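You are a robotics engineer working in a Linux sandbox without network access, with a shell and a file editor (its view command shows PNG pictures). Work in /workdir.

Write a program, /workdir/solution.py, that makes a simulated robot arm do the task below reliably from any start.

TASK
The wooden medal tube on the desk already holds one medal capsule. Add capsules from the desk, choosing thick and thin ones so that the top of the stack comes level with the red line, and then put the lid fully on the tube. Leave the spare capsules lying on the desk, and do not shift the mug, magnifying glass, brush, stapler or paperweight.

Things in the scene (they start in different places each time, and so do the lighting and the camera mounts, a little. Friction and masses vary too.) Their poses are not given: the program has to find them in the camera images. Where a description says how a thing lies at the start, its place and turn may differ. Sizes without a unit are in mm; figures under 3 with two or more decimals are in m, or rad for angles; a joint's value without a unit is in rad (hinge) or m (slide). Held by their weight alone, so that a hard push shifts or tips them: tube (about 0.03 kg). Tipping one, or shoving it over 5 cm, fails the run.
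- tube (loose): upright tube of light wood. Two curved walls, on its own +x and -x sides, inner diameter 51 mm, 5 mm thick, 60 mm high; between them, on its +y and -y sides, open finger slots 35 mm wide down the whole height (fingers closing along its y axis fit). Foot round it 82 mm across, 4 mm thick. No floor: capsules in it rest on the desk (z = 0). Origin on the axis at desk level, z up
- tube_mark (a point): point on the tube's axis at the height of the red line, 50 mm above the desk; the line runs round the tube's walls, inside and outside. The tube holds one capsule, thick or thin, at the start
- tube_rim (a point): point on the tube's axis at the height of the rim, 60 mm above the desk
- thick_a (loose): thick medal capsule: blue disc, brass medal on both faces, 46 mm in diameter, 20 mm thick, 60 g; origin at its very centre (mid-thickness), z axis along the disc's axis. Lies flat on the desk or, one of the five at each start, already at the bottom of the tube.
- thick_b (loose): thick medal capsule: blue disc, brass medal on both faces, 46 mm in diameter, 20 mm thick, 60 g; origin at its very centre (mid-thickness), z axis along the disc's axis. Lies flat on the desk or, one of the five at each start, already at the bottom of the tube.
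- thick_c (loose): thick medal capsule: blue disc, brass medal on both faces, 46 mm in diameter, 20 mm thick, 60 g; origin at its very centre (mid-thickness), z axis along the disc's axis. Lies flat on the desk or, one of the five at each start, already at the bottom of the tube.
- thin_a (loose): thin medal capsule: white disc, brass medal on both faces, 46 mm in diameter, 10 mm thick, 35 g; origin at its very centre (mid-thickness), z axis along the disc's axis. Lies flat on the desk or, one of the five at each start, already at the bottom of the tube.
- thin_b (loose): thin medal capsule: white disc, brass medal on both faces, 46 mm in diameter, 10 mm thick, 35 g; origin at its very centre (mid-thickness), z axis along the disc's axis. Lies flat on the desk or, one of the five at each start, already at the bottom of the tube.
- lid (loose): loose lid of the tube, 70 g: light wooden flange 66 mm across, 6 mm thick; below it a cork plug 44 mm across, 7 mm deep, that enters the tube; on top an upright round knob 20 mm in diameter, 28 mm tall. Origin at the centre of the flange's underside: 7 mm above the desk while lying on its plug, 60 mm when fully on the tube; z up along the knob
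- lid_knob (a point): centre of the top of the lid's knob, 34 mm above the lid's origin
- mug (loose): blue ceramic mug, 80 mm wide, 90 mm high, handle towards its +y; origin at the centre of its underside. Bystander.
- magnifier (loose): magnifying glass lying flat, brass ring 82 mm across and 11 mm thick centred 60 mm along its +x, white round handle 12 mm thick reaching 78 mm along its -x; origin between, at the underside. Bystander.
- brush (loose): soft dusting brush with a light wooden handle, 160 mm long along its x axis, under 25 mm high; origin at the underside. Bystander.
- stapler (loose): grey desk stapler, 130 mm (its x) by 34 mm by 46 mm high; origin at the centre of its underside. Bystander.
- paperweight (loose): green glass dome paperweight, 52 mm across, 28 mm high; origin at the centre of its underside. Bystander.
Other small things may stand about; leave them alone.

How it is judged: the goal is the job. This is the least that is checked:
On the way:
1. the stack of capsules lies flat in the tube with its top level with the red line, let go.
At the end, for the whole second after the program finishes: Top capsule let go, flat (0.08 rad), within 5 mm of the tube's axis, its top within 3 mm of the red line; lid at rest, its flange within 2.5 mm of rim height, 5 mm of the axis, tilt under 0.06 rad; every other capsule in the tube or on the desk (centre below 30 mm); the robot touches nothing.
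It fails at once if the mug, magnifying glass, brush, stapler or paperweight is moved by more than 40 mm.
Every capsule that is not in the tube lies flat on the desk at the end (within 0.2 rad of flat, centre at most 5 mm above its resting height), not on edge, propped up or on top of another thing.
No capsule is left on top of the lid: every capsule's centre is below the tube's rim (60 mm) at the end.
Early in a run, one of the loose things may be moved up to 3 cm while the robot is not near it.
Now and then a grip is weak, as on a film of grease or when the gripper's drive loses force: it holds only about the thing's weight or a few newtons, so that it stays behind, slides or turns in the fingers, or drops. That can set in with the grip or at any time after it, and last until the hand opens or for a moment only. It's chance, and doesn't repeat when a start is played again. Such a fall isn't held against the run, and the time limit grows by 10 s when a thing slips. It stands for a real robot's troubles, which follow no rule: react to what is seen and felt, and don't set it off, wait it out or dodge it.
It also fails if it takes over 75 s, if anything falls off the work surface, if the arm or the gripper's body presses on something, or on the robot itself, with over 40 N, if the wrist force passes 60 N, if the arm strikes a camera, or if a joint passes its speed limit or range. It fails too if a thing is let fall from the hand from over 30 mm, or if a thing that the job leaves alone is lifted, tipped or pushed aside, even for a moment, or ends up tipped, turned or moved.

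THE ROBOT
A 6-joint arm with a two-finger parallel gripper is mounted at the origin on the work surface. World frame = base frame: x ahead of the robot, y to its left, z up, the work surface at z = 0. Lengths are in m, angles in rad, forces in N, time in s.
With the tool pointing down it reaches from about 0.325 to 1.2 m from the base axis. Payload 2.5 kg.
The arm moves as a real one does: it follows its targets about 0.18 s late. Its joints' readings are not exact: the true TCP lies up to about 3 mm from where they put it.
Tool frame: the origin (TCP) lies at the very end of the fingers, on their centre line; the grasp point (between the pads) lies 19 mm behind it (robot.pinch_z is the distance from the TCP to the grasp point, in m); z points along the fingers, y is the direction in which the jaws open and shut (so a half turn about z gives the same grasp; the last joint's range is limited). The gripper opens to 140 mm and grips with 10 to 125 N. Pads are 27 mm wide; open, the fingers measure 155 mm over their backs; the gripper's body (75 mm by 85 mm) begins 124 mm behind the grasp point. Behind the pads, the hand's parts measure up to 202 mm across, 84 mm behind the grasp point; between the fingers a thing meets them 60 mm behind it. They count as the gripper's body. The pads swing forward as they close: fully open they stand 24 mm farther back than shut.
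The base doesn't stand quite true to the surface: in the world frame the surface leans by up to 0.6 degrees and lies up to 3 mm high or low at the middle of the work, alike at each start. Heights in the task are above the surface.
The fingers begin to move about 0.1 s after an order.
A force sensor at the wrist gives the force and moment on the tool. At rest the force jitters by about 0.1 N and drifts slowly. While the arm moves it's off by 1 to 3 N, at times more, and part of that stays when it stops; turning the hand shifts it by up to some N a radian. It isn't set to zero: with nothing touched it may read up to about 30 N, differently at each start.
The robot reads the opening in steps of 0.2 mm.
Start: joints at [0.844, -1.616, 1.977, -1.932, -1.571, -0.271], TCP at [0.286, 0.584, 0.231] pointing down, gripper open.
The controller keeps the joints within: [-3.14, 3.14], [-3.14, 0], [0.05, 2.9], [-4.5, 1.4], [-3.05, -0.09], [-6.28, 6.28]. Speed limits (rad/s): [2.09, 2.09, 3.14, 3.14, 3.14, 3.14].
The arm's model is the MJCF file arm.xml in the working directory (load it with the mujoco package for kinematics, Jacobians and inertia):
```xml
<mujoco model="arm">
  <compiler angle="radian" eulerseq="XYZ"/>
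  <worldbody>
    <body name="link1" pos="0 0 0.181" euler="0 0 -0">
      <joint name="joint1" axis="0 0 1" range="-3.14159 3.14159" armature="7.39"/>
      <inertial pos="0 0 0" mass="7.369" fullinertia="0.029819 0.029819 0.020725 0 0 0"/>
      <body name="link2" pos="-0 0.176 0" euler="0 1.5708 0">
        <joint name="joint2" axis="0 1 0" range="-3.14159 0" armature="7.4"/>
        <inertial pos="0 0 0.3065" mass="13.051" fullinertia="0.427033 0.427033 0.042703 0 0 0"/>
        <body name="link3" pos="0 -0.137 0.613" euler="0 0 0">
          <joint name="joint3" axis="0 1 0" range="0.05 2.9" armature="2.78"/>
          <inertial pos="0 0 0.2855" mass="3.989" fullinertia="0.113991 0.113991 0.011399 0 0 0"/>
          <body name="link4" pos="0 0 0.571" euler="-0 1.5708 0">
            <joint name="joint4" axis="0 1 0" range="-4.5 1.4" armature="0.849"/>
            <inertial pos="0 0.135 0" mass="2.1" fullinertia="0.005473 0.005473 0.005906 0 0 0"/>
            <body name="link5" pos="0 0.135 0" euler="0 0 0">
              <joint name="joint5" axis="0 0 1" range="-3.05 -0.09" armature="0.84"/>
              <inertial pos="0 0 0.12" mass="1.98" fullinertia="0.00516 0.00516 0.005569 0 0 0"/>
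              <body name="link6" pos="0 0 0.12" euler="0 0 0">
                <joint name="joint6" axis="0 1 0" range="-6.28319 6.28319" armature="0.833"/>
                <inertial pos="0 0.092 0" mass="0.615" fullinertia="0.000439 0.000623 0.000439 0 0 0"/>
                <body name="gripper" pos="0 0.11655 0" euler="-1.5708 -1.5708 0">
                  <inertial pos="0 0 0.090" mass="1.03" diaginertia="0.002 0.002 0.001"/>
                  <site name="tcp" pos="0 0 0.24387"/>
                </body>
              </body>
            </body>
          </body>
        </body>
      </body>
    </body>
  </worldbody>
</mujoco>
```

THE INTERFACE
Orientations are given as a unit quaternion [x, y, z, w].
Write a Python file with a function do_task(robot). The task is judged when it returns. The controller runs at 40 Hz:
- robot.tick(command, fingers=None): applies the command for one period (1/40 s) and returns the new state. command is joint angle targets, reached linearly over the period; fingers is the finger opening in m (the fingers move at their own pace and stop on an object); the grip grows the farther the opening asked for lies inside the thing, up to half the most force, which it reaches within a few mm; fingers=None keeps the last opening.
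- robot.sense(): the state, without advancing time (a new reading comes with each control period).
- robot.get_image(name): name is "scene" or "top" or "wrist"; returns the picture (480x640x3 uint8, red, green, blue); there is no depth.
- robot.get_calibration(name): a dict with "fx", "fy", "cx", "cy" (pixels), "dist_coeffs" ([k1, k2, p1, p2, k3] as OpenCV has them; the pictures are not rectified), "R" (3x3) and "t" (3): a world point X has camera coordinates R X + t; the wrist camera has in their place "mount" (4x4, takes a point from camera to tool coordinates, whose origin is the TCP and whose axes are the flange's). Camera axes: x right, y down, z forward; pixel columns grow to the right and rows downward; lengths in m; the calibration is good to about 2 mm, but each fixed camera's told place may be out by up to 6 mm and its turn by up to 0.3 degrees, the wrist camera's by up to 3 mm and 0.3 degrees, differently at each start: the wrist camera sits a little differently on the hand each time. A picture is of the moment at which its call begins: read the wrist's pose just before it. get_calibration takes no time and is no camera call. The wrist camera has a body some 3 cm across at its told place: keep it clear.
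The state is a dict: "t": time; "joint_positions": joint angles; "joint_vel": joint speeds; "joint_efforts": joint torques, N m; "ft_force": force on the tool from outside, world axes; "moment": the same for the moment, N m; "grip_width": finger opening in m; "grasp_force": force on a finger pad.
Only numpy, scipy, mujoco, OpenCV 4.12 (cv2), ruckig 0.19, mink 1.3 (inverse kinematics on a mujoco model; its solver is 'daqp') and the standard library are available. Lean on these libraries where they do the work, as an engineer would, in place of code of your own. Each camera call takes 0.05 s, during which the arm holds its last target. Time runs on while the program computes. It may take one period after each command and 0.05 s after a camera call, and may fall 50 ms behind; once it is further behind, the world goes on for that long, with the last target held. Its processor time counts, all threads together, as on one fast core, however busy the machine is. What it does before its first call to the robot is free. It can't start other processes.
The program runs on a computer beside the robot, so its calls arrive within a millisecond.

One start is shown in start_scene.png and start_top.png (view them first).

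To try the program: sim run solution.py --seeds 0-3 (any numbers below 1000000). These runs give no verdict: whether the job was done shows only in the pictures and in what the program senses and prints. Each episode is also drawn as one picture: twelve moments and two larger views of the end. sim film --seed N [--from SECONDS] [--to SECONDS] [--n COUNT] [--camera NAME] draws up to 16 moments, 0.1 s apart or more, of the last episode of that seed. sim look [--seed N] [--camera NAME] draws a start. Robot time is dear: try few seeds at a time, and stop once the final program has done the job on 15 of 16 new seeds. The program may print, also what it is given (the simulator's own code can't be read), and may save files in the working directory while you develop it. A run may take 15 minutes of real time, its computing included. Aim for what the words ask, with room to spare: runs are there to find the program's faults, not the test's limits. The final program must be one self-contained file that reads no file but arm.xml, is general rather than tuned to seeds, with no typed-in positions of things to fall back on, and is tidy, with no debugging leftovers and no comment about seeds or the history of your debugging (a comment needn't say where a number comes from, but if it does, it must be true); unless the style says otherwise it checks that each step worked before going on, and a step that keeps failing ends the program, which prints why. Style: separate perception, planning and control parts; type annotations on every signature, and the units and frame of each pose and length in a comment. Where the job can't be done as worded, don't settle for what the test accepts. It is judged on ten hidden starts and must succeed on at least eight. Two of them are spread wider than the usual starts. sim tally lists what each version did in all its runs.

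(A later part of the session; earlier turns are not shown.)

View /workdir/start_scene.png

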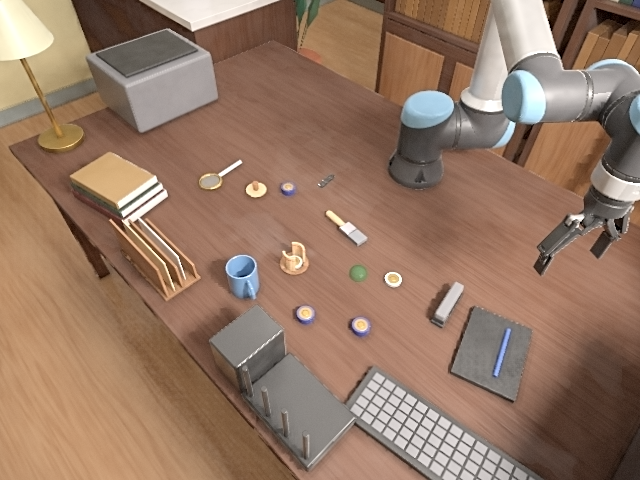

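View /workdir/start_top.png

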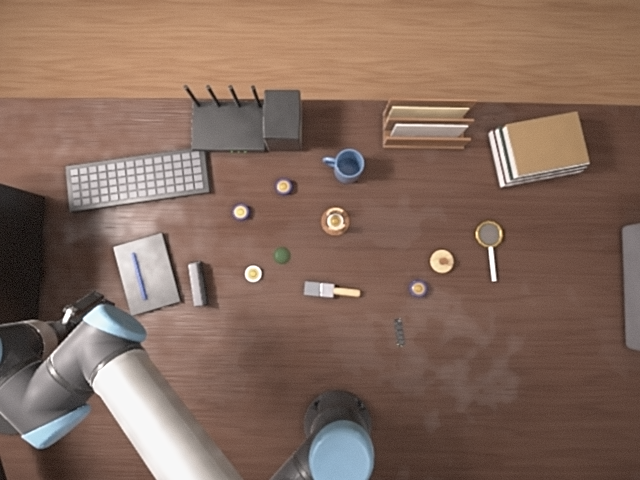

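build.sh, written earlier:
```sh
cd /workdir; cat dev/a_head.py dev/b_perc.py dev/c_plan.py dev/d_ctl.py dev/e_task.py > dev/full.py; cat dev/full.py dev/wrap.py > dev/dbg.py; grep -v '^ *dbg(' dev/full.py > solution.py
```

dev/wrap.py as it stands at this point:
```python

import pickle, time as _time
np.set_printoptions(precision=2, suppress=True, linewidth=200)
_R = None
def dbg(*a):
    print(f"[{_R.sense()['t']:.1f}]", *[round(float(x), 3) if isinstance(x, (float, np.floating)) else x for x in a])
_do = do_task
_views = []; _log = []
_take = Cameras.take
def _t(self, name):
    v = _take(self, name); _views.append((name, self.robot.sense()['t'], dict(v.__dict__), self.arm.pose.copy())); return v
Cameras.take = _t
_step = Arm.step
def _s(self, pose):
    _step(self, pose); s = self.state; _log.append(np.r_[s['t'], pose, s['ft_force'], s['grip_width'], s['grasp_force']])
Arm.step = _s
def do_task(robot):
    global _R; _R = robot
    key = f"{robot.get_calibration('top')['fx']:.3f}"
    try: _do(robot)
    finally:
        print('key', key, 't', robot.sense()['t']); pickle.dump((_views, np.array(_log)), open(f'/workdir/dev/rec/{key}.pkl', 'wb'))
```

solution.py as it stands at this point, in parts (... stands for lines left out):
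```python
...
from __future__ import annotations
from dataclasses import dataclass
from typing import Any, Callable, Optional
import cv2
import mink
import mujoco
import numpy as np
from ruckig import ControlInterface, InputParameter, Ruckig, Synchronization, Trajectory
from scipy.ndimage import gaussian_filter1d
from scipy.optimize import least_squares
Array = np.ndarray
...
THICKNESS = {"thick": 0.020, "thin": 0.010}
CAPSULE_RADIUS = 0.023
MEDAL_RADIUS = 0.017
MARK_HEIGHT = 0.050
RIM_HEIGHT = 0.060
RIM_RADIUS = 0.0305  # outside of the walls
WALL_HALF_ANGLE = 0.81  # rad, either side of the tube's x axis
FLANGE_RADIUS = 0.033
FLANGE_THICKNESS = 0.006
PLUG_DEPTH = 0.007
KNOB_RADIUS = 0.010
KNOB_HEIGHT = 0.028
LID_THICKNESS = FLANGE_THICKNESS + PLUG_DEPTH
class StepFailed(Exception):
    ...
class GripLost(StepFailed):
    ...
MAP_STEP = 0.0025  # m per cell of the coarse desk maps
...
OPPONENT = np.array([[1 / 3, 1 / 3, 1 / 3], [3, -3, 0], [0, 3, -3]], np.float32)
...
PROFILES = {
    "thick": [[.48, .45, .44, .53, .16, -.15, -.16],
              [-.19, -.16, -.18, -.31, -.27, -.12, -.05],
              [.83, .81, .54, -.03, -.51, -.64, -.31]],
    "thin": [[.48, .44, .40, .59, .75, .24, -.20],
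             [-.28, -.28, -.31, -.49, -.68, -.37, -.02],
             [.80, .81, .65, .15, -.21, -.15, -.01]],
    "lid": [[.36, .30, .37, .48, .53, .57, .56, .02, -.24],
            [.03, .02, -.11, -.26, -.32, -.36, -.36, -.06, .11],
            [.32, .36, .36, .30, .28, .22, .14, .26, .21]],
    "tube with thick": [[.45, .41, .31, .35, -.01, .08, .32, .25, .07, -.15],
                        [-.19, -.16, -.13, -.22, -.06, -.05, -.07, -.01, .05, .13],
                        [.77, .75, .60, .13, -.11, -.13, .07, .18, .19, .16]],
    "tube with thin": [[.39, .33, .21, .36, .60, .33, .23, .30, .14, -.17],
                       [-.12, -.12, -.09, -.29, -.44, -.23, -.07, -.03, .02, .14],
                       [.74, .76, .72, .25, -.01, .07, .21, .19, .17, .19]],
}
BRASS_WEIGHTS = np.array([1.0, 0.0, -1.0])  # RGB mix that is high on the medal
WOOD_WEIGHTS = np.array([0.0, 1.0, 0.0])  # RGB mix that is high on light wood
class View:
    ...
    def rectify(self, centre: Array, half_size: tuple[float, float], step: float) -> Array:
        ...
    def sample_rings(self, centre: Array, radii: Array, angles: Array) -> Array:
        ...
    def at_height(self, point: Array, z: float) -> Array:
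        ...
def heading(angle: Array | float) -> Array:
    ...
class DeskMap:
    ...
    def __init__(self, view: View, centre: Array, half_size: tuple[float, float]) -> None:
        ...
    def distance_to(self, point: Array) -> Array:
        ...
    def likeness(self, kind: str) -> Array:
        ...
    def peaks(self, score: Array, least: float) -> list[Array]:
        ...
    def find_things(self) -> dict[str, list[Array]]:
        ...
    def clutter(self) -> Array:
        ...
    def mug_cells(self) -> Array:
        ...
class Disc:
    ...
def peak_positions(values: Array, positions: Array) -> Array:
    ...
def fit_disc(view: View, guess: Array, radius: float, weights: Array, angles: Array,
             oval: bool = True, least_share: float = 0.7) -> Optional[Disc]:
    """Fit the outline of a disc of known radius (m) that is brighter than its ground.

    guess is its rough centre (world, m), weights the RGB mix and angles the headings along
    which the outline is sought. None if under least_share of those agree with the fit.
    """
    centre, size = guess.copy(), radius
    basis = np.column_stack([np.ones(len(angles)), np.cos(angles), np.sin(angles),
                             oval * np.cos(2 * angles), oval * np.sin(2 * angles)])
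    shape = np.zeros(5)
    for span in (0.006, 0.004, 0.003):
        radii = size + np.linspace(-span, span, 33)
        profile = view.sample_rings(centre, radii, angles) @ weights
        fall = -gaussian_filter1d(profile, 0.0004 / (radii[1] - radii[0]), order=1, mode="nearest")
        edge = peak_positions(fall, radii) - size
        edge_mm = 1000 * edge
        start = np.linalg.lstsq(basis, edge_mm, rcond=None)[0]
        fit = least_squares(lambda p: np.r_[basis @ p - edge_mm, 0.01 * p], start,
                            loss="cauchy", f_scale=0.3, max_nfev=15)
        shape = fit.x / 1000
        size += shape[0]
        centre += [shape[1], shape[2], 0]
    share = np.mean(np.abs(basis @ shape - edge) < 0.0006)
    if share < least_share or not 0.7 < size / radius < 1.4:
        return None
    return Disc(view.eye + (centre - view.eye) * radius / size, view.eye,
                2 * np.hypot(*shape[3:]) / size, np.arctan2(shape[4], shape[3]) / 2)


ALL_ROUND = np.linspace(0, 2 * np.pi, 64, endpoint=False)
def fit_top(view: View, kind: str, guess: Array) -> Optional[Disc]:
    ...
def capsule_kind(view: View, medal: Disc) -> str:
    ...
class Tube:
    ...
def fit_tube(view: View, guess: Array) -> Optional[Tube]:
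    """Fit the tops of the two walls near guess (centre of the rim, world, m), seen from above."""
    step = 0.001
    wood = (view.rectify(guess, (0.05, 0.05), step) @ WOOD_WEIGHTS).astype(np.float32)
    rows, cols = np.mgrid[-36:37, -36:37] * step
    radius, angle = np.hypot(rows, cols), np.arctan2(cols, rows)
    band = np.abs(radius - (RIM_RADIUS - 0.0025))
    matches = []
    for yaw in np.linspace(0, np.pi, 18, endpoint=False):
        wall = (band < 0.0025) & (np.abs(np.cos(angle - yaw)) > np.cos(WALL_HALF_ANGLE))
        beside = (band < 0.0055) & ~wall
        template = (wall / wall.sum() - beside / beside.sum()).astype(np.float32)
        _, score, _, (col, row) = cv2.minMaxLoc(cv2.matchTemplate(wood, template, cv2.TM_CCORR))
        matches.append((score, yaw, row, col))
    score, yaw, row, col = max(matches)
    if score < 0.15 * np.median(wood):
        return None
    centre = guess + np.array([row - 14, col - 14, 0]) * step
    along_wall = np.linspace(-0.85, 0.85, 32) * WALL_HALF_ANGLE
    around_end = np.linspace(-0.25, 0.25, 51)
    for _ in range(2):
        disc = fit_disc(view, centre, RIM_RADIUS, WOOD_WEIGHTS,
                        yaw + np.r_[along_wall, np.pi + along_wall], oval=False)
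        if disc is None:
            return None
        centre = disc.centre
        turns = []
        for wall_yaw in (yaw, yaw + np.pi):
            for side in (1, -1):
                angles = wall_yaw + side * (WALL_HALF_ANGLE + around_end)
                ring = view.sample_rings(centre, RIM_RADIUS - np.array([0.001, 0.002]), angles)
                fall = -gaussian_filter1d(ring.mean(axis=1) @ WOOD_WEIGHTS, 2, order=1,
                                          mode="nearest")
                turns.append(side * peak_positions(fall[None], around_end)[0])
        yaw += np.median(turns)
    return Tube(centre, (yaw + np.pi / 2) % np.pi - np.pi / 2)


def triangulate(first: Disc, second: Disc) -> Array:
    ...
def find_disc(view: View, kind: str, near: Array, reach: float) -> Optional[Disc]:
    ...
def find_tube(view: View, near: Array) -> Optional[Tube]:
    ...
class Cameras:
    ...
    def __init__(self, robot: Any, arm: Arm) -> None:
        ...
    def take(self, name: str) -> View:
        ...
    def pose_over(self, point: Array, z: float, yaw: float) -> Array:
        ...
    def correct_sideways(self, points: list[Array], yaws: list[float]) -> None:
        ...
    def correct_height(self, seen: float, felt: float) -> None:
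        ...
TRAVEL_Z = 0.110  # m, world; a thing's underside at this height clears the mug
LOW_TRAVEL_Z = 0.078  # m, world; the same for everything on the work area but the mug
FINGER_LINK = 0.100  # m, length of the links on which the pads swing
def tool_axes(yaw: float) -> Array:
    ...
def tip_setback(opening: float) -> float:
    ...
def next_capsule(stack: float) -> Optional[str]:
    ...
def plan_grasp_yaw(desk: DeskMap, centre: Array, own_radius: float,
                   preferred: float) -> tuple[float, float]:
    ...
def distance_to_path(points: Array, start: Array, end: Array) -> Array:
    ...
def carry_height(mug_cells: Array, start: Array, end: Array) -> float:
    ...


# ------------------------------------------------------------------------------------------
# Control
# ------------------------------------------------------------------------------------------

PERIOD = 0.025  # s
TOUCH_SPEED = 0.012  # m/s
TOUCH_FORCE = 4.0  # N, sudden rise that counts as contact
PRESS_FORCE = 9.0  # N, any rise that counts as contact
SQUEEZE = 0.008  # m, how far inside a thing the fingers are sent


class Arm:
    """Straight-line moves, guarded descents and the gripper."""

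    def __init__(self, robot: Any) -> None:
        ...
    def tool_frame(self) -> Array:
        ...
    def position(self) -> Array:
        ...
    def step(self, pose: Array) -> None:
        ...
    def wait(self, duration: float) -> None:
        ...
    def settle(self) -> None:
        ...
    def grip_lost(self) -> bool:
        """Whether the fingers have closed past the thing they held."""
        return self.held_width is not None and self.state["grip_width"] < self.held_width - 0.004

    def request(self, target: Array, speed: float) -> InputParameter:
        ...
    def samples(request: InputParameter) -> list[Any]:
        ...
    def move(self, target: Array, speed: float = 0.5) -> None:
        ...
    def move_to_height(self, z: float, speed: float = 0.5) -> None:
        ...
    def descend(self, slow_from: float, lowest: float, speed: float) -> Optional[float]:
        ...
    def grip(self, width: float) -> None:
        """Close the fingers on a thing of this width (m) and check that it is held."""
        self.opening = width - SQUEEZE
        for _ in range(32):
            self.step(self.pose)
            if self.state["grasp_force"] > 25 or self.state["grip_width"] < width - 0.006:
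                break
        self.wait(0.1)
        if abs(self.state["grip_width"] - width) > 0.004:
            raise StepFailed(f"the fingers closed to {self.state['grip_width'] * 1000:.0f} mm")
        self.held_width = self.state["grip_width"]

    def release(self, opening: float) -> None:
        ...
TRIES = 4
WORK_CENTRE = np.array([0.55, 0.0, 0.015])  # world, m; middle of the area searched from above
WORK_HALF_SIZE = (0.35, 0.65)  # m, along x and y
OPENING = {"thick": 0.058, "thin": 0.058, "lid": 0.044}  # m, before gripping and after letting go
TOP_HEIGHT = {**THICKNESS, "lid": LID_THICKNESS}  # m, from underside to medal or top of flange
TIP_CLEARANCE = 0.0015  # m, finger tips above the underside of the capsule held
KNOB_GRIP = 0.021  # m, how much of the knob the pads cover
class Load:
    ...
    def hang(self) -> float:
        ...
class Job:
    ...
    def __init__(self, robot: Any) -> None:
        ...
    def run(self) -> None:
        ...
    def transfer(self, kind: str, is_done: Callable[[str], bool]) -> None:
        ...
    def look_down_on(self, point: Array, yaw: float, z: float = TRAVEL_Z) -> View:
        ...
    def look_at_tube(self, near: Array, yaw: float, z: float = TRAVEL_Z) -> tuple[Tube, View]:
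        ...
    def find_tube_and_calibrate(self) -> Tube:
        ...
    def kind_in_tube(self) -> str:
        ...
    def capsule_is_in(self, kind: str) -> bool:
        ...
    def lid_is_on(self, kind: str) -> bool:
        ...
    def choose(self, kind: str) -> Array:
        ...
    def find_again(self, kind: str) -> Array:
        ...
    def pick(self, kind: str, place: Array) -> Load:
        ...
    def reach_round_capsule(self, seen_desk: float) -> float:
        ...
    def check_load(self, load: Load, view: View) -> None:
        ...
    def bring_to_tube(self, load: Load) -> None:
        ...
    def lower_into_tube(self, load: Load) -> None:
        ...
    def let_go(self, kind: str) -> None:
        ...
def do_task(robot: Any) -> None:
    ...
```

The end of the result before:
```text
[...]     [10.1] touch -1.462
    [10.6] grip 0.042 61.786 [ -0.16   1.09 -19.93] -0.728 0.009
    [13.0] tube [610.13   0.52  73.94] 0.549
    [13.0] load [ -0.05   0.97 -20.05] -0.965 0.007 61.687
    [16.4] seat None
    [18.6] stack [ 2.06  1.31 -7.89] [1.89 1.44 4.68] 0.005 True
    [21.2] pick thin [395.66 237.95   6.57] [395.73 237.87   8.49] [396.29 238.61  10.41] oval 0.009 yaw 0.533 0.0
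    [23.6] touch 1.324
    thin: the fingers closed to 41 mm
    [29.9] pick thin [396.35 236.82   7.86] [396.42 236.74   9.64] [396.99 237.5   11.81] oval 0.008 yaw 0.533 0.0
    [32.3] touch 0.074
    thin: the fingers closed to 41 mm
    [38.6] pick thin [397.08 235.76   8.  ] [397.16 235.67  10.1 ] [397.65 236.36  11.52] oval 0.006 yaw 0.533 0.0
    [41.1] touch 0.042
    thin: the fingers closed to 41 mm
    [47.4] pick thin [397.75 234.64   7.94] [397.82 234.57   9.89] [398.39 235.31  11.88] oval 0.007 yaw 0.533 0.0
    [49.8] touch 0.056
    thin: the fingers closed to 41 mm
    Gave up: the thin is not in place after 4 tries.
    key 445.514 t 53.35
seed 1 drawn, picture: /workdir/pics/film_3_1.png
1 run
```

```bash
cd /workdir; cat > dev/ld.py <<'E'
import pickle,time,sys,types
m=types.ModuleType('s'); sys.modules['s']=m; m.dbg=print
exec(open('dev/full.py').read(),m.__dict__); globals().update({k:v for k,v in m.__dict__.items() if k[0]!='_'})
np.set_printoptions(precision=2,suppress=True,linewidth=200)
def load(key):
    V,L=pickle.load(open(f'dev/rec/{key}.pkl','rb')); return [(n,t,View(**d),p) for n,t,d,p in V],L
def sheet(I,n=4,f='m.png'):
    I=list(I)
    while len(I)%n: I.append(0*I[0])
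    cv2.imwrite(f,np.vstack([np.hstack(I[k:k+n]) for k in range(0,len(I),n)])[:,:,::-1])
E
cat > dev/t2.py <<'E'
exec(open('dev/ld.py').read())
V,L=load('445.514'); I=[]
for n,t,v,p in V[1:11]:
    g=np.array([.608,.002,.06]); T=fit_tube(v,g); print(t,p,v.eye*1e3,T and (T.rim*1e3,T.yaw))
    if np.linalg.norm(p[:2]-g[:2])<.12:
        o=v.rectify(g,(.05,.05),.00025)
        if T:
            c=v.at_height(T.rim,.06); r=RIM_RADIUS*(v.eye[2]-.06)/(v.eye[2]-T.rim[2]); cv2.circle(o,tuple(int(x) for x in ((c-g)[1::-1]/.00025+200)),int(r/.00025),(0,255,0),1)
        I.append(o)
sheet(I)
print(L[(L[:,0]>9.6)&(L[:,0]<10.9)][:,[0,3,7,8,9]]*[1,1e3,1,1e3,1])
print(L[(L[:,0]>13.8)&(L[:,0]<16.9)][::3,[0,3,5,6,7,8,9]]*[1,1e3,1,1,1,1e3,1])
E
python dev/t2.py
```

View /workdir/m.png

```text
2.45 [ 0.63 -0.06  0.11  1.57] [604.84  12.91 334.19] (array([607.85,   0.72,  64.39]), np.float64(0.5369093102565663))
4.3 [ 0.54 -0.02  0.11  0.  ] [607.88   0.76 334.13] (array([609.64,   2.45,  78.65]), np.float64(0.5550324325301981))
4.775 [ 0.54 -0.02  0.11 -0.  ] [609.42   2.02 334.13] (array([609.9 ,   1.04,  80.78]), np.float64(0.5635781971178333))
4.825 [ 0.54 -0.02  0.11 -0.  ] [609.5    2.18 334.13] (array([609.91,   1.04,  80.91]), np.float64(0.5575858044656181))
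6.525 [0.49 0.37 0.11 0.53] [540.12 424.5  334.12] None
7.45 [0.54 0.4  0.1  0.53] [589.58 451.82 324.21] None
10.575 [ 0.54  0.4  -0.    0.53] [590.17 451.66 221.15] None
13.025 [ 0.56 -0.05  0.08  0.53] [609.9    1.48 300.69] (array([608.56,  -0.13,  62.32]), np.float64(0.5327736394525191))
17.675 [0.61 0.   0.11 0.55] [660.55  56.68 332.34] (array([610.17,   1.72,  65.9 ]), np.float64(0.5409069457952027))
18.65 [ 0.56 -0.05  0.11  0.55] [610.51   0.89 332.68] (array([608.63,  -0.09,  62.2 ]), np.float64(0.5331613982580645))
[[ 9.62 -2.37 -3.12 58.09  0.  ]
 [ 9.65 -2.67 -3.28 58.09  0.  ]
 [ 9.68 -2.97 -3.37 58.09  0.  ]
 [ 9.7  -3.27 -3.15 58.09  0.  ]
 [ 9.72 -3.57 -3.29 58.09  0.  ]
 [ 9.75 -3.87 -2.95 58.09  0.  ]
 [ 9.78 -4.17 -3.06 58.09  0.  ]
 [ 9.8  -4.47 -2.91 58.09  0.  ]
 [ 9.82 -4.77 -3.14 58.09  0.  ]
 [ 9.85 -5.07 -3.19 58.09  0.  ]
 [ 9.88 -5.37 -3.27 58.09  0.  ]
 [ 9.9  -5.67 -3.51 58.09  0.  ]
 [ 9.93 -5.97 -3.49 58.09  0.  ]
 [ 9.95 -6.27 -3.6  58.09  0.  ]
 [ 9.97 -6.57  2.42 58.09  3.65]
 [10.   -2.29 15.63 58.09  9.71]
 [10.03 -2.29 14.14 58.09  8.95]
 [10.05 -4.13  3.48 58.09  3.44]
 [10.07 -4.1  -2.46 58.09  0.47]
 [10.1  -3.88 -3.57 58.09  0.  ]
 [10.12 -3.37 -3.44 58.09  0.  ]
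 [10.15 -2.73 -3.49 58.09  0.  ]
 [10.18 -2.12 -3.57 58.09  0.  ]
 [10.2  -1.75 -3.55 58.09  0.  ]
 [10.22 -1.64 -3.69 58.09  0.  ]
 [10.25 -1.64 -3.55 58.09  0.  ]
 [10.28 -1.64 -3.54 58.09  0.  ]
 [10.3  -1.64 -3.53 58.09  0.  ]
 [10.32 -1.64 -3.37 58.09  0.  ]
 [10.35 -1.64 -3.4  58.09  0.  ]
 [10.38 -1.64 -3.52 53.97  0.  ]
 [10.4  -1.64 -3.6  48.    0.  ]
 [10.43 -1.64 25.08 43.05 50.36]
 [10.45 -1.64 -3.43 42.44 61.66]
 [10.47 -1.64 -1.8  42.44 61.77]
 [10.5  -1.64 -1.59 42.44 61.79]
 [10.53 -1.64 -1.74 42.44 61.79]
 [10.6  -1.61 -2.22 42.44 61.79]
 [10.62 -1.39 -2.38 42.44 61.78]
 [10.65 -0.8  -2.65 42.44 61.78]
 [10.68  0.36 -3.71 42.44 61.69]
 [10.7   2.27 -4.31 42.44 61.66]
 [10.72  5.08 -4.75 42.44 61.67]
 [10.75  8.83 -4.98 42.44 61.67]
 [10.78 13.49 -5.03 42.44 61.67]
 [10.8  18.91 -5.37 42.44 61.67]
 [10.82 24.9  -5.32 42.44 61.67]
 [10.85 31.28 -5.25 42.44 61.67]
 [10.88 37.86 -5.45 42.44 61.68]]
[[13.82 83.89  0.93 -7.77 -4.69 42.44 61.69]
 [13.9  83.89  0.47 -7.73 -4.41 42.44 61.69]
 [13.97 83.86  0.43 -7.83 -4.32 42.44 61.69]
 [14.05 82.28  0.39 -7.9  -4.14 42.44 61.69]
 [14.12 79.65  0.37 -7.83 -3.98 42.44 61.69]
 [14.2  77.03  0.64 -7.87 -3.69 42.44 61.69]
 [14.28 74.4   0.2  -7.97 -3.73 42.44 61.69]
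 [14.35 71.78  0.13 -8.15 -3.81 42.44 61.69]
 [14.43 69.15  0.33 -8.05 -4.25 42.44 61.69]
 [14.5  66.53 -0.04 -7.62 -4.56 42.44 61.69]
 [14.57 63.9   0.22 -7.61 -4.14 42.44 61.69]
 [14.65 61.28  0.38 -8.03 -3.9  42.44 61.69]
 [14.72 58.65  0.42 -8.06 -3.87 42.44 61.69]
 [14.8  56.03  0.55 -8.14 -4.02 42.44 61.69]
 [14.88 53.4   0.44 -8.01 -3.83 42.44 61.69]
 [14.95 50.78 -0.03 -8.11 -4.11 42.44 61.69]
 [15.03 48.15  0.42 -8.67 -3.98 42.44 61.69]
 [15.1  45.53  0.13 -8.75 -3.75 42.44 61.69]
 [15.18 42.9   0.34 -8.36 -4.18 42.44 61.69]
 [15.25 40.29  0.38 -8.02 -4.5  42.44 61.69]
 [15.32 38.89  0.44 -8.16 -4.62 42.44 61.69]
 [15.4  37.99  0.56 -8.1  -4.1  42.44 61.69]
 [15.47 37.09  0.5  -8.4  -4.   42.44 61.69]
 [15.55 36.19  0.26 -8.11 -4.21 42.44 61.69]
 [15.62 35.29  0.1  -8.25 -4.36 42.44 61.69]
 [15.7  34.39  0.08 -8.4  -4.35 42.44 61.69]
 [15.78 33.49  0.21 -7.95 -4.54 42.44 61.69]
 [15.85 32.59  0.03 -8.02 -4.15 42.44 61.69]
 [15.93 31.69  0.01 -7.85 -4.24 42.44 61.69]
 [16.   30.79  0.04 -8.35 -4.07 42.44 61.69]
 [16.07 29.89 -0.14 -8.41 -4.15 42.44 61.69]
 [16.15 28.99  0.08 -8.32 -4.02 42.44 61.69]
 [16.23 28.09 -0.09 -8.13 -3.86 42.44 61.69]
 [16.3  27.89  0.09 -7.87 -4.03 42.44 61.69]
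 [16.38 27.89  0.15 -8.26 -3.91 42.44 61.69]
 [16.45 27.89  0.23 -8.19 -4.01 42.44 61.69]
 [16.52 27.89  0.11 -8.18 -4.1  42.44 61.69]
 [16.6  27.89  0.13 -8.16 -3.38 56.86  0.  ]
 [16.68 28.73  0.08 -8.15 -3.53 58.09  0.  ]
 [16.75 34.61 -0.02 -8.04 -3.82 58.09  0.  ]
 [16.82 48.48  0.1  -7.88 -5.16 58.09  0.  ]]
```

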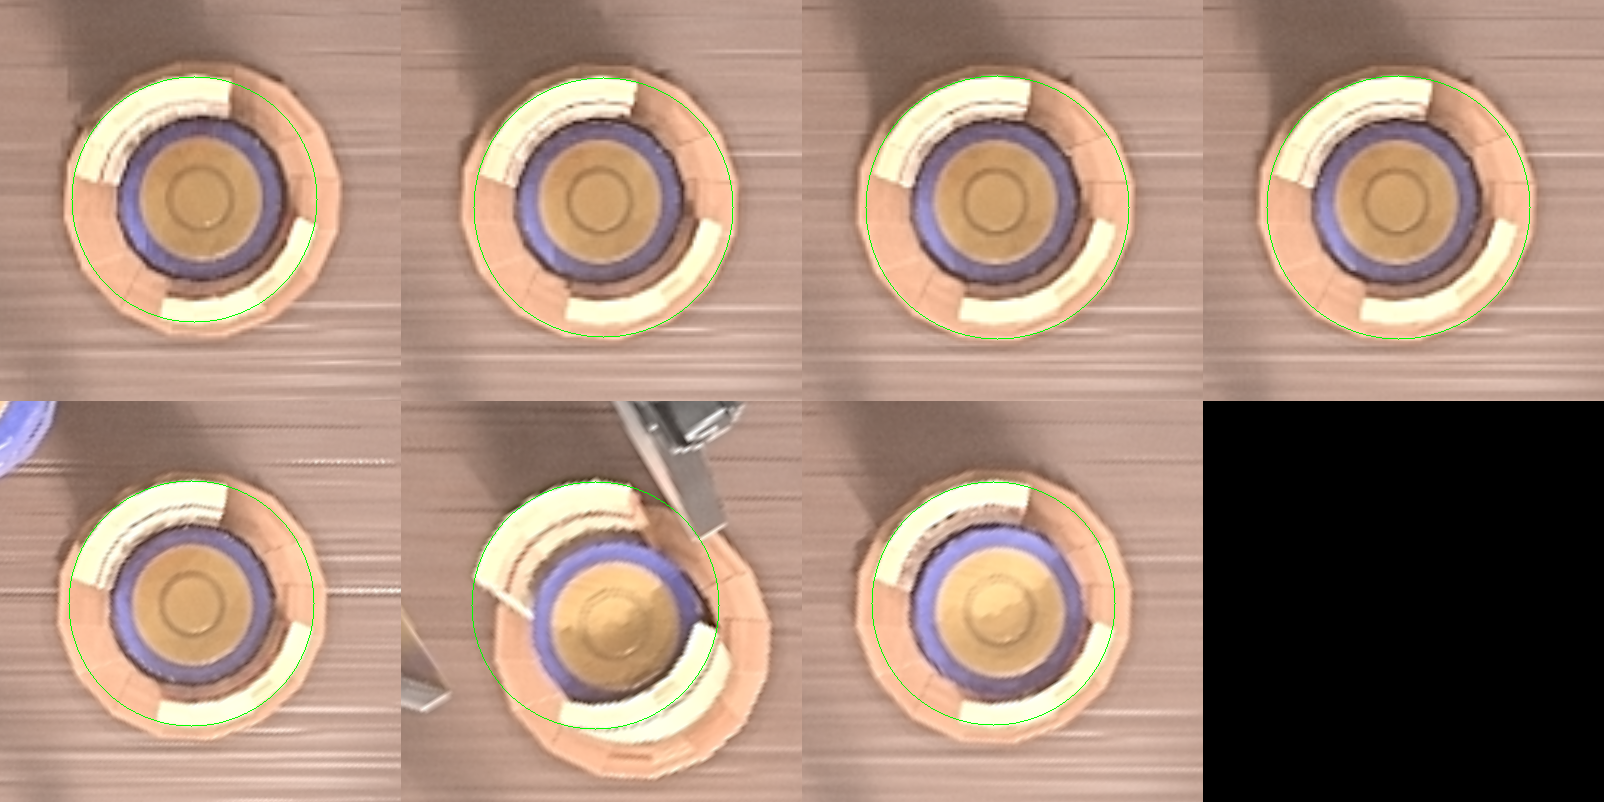

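```bash
cd /workdir; cat > dev/ed.py <<'E'
def rep(f,a,b):
    s=open(f'dev/{f}.py').read(); assert s.count(a)==1,(s.count(a),a); open(f'dev/{f}.py','w').write(s.replace(a,b))
def span(f,a,z,b):
    s=open(f'dev/{f}.py').read(); i=s.index(a); j=s.index(z,i) if z else len(s); open(f'dev/{f}.py','w').write(s[:i]+b+s[j:])
E
python - <<'E'
exec(open('dev/ed.py').read())
rep('b_perc','''             oval: bool = True, least_share: float = 0.7) -> Optional[Disc]:''','''             spans: tuple[float, ...] = (0.006, 0.004, 0.003), floor: float = -np.inf,
             oval: bool = True, least_share: float = 0.7) -> Optional[Disc]:''')
rep('b_perc','''    which the outline is sought. None if under least_share of those agree with the fit.
''','''    which the outline is sought, within each of the spans (m) in turn. Edges darker than floor
    are ignored. None if under least_share of the headings agree with the fit.
''')
rep('b_perc','for span in (0.006, 0.004, 0.003):','for span in spans:')
rep('b_perc','profile = view.sample_rings(centre, radii, angles) @ weights','profile = np.maximum(view.sample_rings(centre, radii, angles) @ weights, floor)')
rep('b_perc','''        disc = fit_disc(view, centre, RIM_RADIUS, WOOD_WEIGHTS,
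                        yaw + np.r_[along_wall, np.pi + along_wall], oval=False)
''','''        angles = yaw + np.r_[along_wall, np.pi + along_wall]
        foot = view.sample_rings(centre, np.array([RIM_RADIUS - 0.002]), angles + np.pi / 2)
        disc = fit_disc(view, centre, RIM_RADIUS, WOOD_WEIGHTS, angles, spans=(0.002, 0.0015),
                        floor=np.median(foot @ WOOD_WEIGHTS), oval=False)
''')
span('d_ctl','        self.opening = width - SQUEEZE','        self.held_width = self','''        for self.opening in np.arange(width + 0.003, width - SQUEEZE, -0.0008):
            self.step(self.pose)
        self.wait(0.15)
        if not width - SQUEEZE + 0.002 < self.state["grip_width"] < width + 0.003:
            raise StepFailed(f"the fingers closed to {self.state['grip_width'] * 1000:.0f} mm")
''')
rep('d_ctl','SQUEEZE = 0.008 ','SQUEEZE = 0.012 ')
rep('d_ctl','TOUCH_SPEED = 0.012','TOUCH_SPEED = 0.009')
rep('d_ctl','self.held_width - 0.004','self.held_width - 0.003')
E
sh dev/build.sh; python dev/t2.py | head -10;  sim run dev/dbg.py --seeds 1
```

```text
2.45 [ 0.63 -0.06  0.11  1.57] [604.84  12.91 334.19] (array([607.94,   0.75,  62.94]), np.float64(0.5350978822067405))
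4.3 [ 0.54 -0.02  0.11  0.  ] [607.88   0.76 334.13] (array([608.16,   1.79,  62.52]), np.float64(0.5311316107343598))
4.775 [ 0.54 -0.02  0.11 -0.  ] [609.42   2.02 334.13] (array([608.1 ,   0.1 ,  62.36]), np.float64(0.5306835882619643))
4.825 [ 0.54 -0.02  0.11 -0.  ] [609.5    2.18 334.13] (array([608.07,   0.11,  62.43]), np.float64(0.5313740768056521))
6.525 [0.49 0.37 0.11 0.53] [540.12 424.5  334.12] (array([ 641.68, -106.01,  -10.08]), np.float64(0.5235987755982987))
7.45 [0.54 0.4  0.1  0.53] [589.58 451.82 324.21] (array([ 621.5 , -129.31,   -7.54]), np.float64(0.5235987755982987))
10.575 [ 0.54  0.4  -0.    0.53] [590.17 451.66 221.15] (array([ 618.84, -130.53,   18.8 ]), np.float64(0.17453292519943298))
13.025 [ 0.56 -0.05  0.08  0.53] [609.9    1.48 300.69] (array([608.65,  -0.13,  60.82]), np.float64(0.5313981981033917))
17.675 [0.61 0.   0.11 0.55] [660.55  56.68 332.34] (array([609.96,   1.57,  64.73]), np.float64(0.5423769965919489))
18.65 [ 0.56 -0.05  0.11  0.55] [610.51   0.89 332.68] (array([608.76,  -0.09,  61.03]), np.float64(0.5304350122700372))
seed 1: ran (43.82 s, 0.27 s of it while the program computed)
  peaks (forces smoothed over 0.04 s; joint_speed as a share of its limit): {'wrist_N': 24.98, 'joint_speed': 0.57}
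  printed:
    [7.3] pick thick [537.66 398.47  18.75] [537.68 398.87  23.28] [538.09 398.93  21.27] oval 0.033 yaw 0.533 0.833
    [10.0] touch -0.459
    [10.9] grip 0.042 61.348 [ -0.29   0.08 -19.73] -2.055 0.008
    [13.3] tube [608.45   1.05  61.61] 0.531
    [13.3] load [ -0.26  -0.02 -19.63] -0.382 0.006 61.682
    [16.5] seat -0.854
    [18.8] stack [ 0.1  -0.08 -2.1 ] [ 0.18 -0.15  5.61] 0.008 True
    [21.3] pick thin [395.48 239.11   7.22] [395.53 239.05   9.5 ] [396.22 239.91  11.8 ] oval 0.005 yaw 0.531 0.0
    [23.9] touch 0.698
    [24.8] grip 0.041 61.097 [-0.55  0.03 -9.67] -4.847 0.007
    [26.9] tube [608.44   1.05  62.39] 0.533
    [26.9] load [-0.57  0.   -9.68] -0.052 0.011 61.674
    [29.6] seat -1.509
    [31.8] stack [ 0.36  0.14 -0.99] [ 0.53 -0.02  3.12] 0.015 True
    [34.2] pick lid [ 546.55 -208.76   14.38] [ 546.55 -208.76   14.38] [ 546.98 -208.23   15.79] oval 0.003 yaw 0.531 0.956
    [36.1] grip 0.015 60.895 [0.03 0.23 7.4 ] -1.037 0.016
    [37.9] tube [608.57   1.1   62.48] 0.532
    [37.9] load [0.16 0.45 8.08] 1.077 0.011 60.948
    [40.4] seat -2.678
    [42.5] lid [-0.09 -0.13 -1.32] 0.011
    Done: the stack is level with the line and the lid is on.
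    key 445.514 t 42.5167
seed 1 drawn, picture: /workdir/pics/film_4_1.png
1 run
```

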